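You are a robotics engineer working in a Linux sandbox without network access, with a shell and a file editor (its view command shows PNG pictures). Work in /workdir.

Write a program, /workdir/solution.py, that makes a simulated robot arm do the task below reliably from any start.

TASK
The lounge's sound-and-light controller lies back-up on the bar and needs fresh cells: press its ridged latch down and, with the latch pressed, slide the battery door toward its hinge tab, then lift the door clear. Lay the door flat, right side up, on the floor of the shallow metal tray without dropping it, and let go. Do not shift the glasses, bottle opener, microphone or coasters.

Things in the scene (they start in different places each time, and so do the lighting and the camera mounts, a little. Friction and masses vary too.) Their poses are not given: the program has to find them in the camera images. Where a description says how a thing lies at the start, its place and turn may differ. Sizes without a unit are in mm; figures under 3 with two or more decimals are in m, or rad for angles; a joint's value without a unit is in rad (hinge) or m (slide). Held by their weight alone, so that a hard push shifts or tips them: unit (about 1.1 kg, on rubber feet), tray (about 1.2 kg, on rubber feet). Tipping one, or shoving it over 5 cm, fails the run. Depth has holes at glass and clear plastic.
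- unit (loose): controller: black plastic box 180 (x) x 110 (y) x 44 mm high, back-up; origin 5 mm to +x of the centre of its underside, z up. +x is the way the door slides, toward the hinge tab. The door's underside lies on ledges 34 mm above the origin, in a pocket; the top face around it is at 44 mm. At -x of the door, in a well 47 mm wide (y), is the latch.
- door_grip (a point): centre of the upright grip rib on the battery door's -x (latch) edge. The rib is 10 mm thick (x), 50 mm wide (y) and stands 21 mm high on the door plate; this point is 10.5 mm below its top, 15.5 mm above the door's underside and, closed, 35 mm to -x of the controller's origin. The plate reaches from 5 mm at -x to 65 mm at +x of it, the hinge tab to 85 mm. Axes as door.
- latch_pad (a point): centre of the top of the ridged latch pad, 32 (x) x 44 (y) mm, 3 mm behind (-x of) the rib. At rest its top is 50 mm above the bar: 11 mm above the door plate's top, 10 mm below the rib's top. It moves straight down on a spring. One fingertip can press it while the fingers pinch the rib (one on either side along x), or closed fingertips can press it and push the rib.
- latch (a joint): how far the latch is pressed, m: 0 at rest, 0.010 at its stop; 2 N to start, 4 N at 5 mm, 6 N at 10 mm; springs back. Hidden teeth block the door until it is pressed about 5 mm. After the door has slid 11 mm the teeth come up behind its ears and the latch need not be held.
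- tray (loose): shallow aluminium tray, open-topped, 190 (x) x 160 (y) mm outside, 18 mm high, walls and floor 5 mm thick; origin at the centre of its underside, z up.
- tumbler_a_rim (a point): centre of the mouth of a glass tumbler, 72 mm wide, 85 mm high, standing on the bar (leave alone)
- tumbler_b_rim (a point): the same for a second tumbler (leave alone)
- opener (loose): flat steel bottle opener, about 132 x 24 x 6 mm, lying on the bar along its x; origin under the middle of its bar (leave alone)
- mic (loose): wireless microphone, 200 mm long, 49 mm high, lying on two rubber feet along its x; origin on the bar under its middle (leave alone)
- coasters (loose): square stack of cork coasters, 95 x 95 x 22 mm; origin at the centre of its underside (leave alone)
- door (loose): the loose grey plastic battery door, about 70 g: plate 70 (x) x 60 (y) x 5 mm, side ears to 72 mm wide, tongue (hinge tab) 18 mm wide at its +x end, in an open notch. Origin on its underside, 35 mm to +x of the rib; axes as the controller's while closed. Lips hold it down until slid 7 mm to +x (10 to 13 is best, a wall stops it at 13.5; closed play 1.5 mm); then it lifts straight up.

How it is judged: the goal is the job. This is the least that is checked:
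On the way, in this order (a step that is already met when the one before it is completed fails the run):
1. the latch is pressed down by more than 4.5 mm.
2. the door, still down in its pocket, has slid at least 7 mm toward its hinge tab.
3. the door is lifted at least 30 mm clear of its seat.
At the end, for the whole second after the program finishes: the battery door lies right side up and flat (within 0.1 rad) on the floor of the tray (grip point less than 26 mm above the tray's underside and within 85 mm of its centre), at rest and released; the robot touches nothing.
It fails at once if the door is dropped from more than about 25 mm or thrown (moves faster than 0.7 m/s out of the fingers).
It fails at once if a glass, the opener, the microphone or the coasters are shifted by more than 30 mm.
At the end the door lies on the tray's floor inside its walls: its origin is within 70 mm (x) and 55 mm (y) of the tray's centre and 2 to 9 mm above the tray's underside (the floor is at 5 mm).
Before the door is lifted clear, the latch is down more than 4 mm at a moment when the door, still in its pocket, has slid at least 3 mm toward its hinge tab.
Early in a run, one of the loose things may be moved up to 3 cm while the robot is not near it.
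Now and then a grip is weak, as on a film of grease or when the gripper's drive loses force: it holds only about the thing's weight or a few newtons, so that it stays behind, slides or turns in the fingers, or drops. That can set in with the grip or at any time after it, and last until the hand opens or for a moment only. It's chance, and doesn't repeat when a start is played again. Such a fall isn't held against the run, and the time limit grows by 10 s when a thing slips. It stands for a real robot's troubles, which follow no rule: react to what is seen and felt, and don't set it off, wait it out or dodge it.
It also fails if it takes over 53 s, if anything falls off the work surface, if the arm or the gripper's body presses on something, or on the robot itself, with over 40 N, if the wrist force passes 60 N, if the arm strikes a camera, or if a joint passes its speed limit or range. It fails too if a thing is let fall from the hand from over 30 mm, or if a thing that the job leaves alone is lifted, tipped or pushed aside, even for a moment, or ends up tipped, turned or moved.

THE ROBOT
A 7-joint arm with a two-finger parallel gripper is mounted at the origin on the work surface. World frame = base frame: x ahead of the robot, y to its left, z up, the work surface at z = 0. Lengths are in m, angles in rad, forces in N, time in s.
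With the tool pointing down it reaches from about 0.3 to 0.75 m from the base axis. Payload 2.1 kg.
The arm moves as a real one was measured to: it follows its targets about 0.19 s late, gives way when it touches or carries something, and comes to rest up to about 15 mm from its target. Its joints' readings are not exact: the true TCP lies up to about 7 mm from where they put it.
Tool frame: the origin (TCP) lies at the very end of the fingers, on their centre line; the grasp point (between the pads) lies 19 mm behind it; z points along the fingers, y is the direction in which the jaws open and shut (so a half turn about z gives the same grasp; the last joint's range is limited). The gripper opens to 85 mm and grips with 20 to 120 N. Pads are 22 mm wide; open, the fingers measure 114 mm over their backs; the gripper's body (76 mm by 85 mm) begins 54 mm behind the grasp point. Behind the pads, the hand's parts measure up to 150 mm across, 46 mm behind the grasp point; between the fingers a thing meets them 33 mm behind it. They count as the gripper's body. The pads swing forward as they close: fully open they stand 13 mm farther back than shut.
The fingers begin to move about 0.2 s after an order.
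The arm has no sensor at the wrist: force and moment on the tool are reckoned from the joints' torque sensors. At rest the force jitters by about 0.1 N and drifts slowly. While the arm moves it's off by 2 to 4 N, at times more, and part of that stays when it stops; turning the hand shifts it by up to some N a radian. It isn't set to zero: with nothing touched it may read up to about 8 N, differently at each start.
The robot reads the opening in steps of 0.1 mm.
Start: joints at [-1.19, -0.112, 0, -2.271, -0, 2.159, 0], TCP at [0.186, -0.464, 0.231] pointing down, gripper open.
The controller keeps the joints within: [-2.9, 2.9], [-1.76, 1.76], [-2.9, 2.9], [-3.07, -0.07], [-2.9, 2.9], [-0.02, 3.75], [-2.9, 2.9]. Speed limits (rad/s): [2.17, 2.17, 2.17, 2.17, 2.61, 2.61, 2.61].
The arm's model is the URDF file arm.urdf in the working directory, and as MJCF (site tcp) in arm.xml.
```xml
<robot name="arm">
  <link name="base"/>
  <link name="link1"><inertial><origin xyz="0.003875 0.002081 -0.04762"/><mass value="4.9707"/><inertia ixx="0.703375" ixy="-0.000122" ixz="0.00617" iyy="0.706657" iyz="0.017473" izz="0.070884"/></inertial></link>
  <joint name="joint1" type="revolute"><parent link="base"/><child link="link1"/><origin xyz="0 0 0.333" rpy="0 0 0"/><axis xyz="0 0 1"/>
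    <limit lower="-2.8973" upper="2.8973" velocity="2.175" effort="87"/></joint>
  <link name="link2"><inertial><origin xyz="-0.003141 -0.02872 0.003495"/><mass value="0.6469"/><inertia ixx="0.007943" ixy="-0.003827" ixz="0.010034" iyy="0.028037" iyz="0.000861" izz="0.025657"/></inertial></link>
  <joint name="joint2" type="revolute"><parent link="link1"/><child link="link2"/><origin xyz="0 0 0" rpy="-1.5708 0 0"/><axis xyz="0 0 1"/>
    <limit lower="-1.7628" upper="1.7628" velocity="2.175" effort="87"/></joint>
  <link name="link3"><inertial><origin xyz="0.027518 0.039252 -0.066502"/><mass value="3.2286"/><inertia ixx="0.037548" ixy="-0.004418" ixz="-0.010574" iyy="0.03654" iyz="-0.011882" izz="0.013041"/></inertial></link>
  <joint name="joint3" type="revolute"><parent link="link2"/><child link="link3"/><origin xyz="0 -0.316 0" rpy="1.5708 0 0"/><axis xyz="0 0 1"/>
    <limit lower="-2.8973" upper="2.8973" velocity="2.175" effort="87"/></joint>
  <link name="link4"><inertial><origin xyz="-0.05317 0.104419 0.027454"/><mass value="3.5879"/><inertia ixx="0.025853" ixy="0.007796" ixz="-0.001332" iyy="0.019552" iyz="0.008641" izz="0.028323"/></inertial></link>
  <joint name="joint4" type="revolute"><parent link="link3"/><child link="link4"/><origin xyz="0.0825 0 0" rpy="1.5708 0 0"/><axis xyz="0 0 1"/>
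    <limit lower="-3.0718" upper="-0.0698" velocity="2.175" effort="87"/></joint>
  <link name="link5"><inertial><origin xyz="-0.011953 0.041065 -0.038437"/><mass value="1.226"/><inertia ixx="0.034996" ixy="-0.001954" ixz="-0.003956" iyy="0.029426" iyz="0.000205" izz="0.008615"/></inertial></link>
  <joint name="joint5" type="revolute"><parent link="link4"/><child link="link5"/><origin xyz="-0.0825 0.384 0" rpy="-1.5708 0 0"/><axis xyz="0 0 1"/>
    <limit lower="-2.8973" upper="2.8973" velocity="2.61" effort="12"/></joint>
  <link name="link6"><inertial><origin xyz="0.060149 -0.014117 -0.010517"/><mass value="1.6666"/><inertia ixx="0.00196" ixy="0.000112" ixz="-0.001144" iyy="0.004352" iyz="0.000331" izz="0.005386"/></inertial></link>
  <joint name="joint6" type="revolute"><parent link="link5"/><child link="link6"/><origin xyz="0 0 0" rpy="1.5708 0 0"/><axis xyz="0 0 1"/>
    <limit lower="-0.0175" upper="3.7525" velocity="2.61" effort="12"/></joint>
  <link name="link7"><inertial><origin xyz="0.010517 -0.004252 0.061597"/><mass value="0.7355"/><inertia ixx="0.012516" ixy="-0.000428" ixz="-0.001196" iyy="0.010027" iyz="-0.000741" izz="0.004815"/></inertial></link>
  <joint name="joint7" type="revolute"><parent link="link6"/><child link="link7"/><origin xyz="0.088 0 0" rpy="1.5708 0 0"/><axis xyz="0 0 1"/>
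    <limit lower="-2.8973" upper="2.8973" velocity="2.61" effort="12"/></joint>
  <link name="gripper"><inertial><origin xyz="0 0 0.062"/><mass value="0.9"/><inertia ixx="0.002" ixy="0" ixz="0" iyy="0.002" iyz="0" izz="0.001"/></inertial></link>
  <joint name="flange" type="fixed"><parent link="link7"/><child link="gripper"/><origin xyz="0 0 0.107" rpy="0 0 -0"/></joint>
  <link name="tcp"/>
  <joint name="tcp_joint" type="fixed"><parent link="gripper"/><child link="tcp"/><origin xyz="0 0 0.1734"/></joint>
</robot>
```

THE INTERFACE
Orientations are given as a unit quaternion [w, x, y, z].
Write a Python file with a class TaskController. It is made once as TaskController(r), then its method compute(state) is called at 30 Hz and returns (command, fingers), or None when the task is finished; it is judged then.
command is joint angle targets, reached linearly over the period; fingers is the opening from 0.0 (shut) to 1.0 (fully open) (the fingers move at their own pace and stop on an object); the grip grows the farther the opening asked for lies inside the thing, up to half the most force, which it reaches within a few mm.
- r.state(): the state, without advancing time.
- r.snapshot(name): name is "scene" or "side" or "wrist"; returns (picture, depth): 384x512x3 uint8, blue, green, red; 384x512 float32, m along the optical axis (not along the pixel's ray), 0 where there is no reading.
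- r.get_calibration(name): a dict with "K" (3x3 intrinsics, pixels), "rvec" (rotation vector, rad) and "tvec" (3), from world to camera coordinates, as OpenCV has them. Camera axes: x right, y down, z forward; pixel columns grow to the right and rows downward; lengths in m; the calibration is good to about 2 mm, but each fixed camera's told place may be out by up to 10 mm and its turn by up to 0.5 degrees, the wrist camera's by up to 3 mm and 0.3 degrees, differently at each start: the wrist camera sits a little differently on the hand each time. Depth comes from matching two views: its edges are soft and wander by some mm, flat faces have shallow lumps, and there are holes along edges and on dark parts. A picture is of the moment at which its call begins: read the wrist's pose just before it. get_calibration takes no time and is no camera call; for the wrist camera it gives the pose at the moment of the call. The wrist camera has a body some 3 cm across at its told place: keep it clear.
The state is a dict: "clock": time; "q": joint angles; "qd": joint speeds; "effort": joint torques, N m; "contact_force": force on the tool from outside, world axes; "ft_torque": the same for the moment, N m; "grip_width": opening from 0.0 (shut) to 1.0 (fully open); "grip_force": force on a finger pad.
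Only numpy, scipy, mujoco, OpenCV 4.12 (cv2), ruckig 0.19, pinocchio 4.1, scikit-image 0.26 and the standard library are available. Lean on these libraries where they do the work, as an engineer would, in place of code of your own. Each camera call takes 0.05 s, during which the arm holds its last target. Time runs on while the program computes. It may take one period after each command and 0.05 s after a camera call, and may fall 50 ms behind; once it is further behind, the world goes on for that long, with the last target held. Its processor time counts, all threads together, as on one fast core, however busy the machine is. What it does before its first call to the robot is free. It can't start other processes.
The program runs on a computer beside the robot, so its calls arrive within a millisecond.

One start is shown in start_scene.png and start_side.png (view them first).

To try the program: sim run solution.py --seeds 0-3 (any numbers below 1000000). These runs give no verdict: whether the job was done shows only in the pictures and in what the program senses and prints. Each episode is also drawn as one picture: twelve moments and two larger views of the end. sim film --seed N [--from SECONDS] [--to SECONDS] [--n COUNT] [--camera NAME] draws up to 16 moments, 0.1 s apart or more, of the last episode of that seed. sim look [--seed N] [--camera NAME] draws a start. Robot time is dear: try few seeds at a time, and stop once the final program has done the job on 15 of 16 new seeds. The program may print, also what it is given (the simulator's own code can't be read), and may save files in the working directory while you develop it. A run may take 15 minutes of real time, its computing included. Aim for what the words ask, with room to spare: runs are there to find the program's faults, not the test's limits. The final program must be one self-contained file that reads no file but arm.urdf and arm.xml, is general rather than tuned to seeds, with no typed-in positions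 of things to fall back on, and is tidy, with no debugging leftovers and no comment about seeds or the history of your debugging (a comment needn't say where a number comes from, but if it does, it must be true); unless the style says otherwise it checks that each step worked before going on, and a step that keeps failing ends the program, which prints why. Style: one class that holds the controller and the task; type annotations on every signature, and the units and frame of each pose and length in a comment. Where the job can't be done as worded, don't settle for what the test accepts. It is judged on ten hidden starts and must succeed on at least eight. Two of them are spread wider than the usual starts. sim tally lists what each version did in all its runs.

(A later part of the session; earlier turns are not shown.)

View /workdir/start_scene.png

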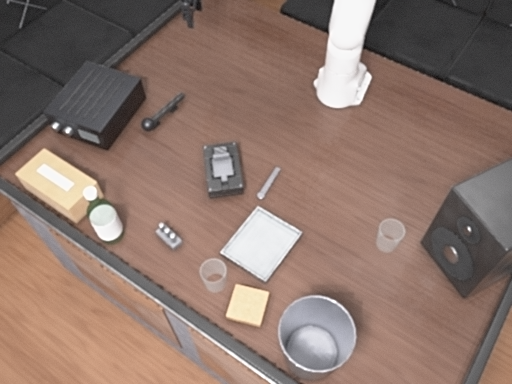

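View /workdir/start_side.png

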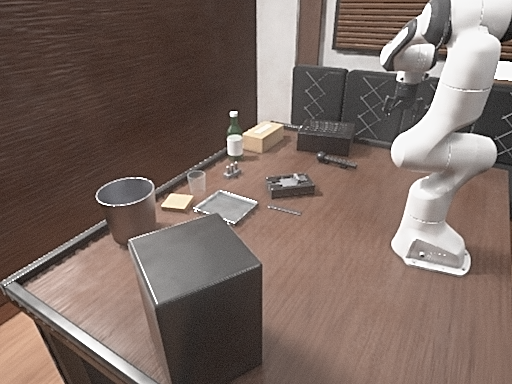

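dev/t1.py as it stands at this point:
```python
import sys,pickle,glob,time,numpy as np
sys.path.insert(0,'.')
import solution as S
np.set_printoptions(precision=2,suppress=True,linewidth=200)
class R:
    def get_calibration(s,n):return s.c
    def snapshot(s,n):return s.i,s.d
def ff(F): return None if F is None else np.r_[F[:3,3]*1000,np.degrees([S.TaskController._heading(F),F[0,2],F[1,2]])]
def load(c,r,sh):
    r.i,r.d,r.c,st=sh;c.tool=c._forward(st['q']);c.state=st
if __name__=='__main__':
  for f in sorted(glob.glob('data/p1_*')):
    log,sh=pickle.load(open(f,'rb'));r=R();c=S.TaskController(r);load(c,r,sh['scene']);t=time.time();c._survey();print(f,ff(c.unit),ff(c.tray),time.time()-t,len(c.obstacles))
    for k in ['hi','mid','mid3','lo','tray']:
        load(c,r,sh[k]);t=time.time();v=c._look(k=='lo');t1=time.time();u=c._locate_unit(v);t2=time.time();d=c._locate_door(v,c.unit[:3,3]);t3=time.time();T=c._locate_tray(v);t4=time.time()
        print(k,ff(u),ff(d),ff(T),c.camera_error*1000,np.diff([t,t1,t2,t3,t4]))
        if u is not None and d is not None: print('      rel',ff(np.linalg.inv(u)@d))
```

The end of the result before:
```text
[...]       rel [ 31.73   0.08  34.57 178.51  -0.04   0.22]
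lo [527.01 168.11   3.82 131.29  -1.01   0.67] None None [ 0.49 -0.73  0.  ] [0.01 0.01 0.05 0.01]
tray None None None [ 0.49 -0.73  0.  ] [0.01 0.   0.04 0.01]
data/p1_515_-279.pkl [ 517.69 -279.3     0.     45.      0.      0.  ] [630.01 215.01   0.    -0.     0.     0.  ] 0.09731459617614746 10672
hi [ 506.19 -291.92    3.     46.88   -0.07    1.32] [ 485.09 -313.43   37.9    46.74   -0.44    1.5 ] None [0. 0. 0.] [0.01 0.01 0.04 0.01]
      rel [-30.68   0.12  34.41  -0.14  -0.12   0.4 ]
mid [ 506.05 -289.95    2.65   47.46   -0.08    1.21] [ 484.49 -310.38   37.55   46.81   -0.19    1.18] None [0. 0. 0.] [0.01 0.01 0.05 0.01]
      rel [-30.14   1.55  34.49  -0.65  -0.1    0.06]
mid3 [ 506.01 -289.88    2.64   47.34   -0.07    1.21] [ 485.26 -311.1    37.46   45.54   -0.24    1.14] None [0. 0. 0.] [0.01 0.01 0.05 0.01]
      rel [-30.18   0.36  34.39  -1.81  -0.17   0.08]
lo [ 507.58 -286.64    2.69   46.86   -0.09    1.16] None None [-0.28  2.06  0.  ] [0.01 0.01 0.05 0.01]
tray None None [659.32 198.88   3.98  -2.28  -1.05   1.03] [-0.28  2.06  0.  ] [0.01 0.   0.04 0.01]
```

```bash
cd /workdir; cat > dev/t2.py <<'E'
from t1 import *
import cv2
o=[]
for k in range(6):
    d=pickle.load(open(f'data/p0_{k}.pkl','rb'));(i,de),cal=d['scene'];r=R();c=S.TaskController(r);r.i,r.d,r.c=i,de,cal;c._survey()
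    rows,cols=np.nonzero(de);eye,rays=c._rays(cal,rows,cols);v=c._level(eye+rays*de[rows,cols,None],i[rows,cols],.008)
    h=v.points[:,2];low=abs(h-.008)<.018;print(np.median(v.redness[low]));pale=low*np.clip(1.5-1.5*v.redness/np.median(v.redness[low]),0,1)
    im=np.zeros((384,512,3),np.uint8);im[rows,cols]=(pale*255)[:,None]
    P=c._apply(c.tray,np.array([[-1,-1,0],[1,-1,0],[1,1,0],[-1,1,0]])*[.095,.08,0]+[0,0,.01]);uv=cv2.projectPoints(P,cal['rvec'],cal['tvec'],cal['K'],None)[0]
    cv2.polylines(im,[uv.round().astype(np.int32)],True,(0,0,255));o.append(cv2.resize(im[80:320,130:400],None,fx=2,fy=2))
cv2.imwrite('pics/z.png',np.vstack([np.hstack(o[:3]),np.hstack(o[3:])]))
E
PYTHONPATH=dev python dev/t2.py
```

View /workdir/pics/z.png

```text
Traceback (most recent call last):
  File "/workdir/dev/t2.py", line 1, in <module>
    from t1 import *
  File "/workdir/dev/t1.py", line 3, in <module>
    import solution as S
  File "/workdir/solution.py", line 15, in <module>
    import cv2
ModuleNotFoundError: No module named 'cv2'
```

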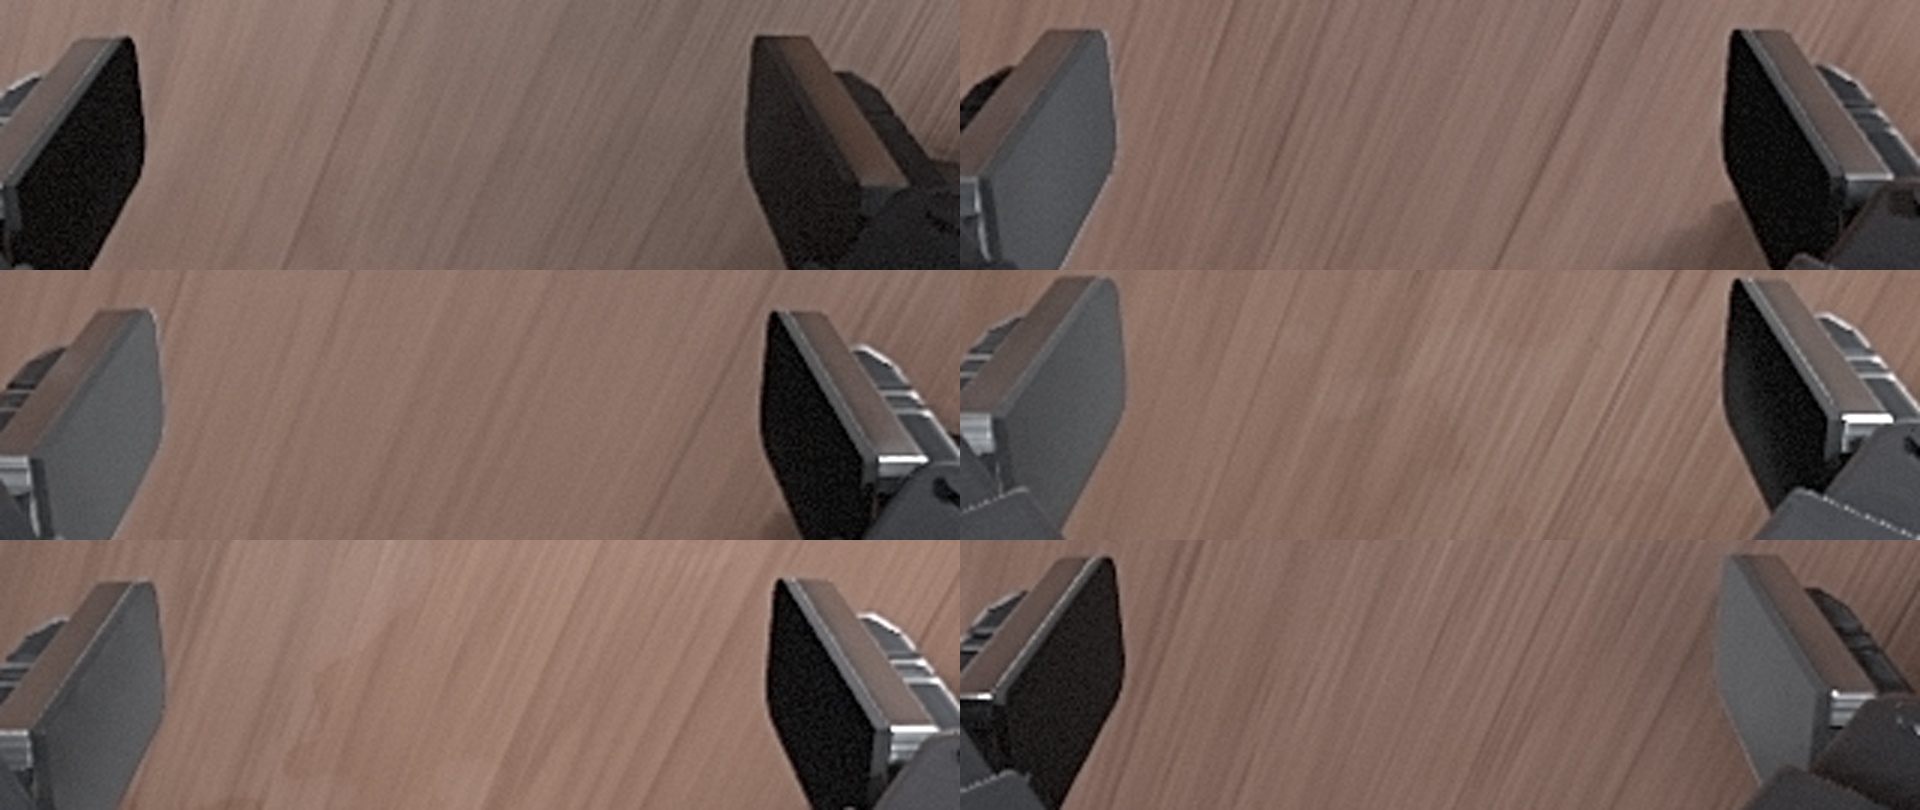

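```bash
cd /workdir; python dev/t2.py
```

View /workdir/pics/z.png

```text
0.19411765
0.26923078
0.27906978
0.29239765
0.27222222
0.20588236
```

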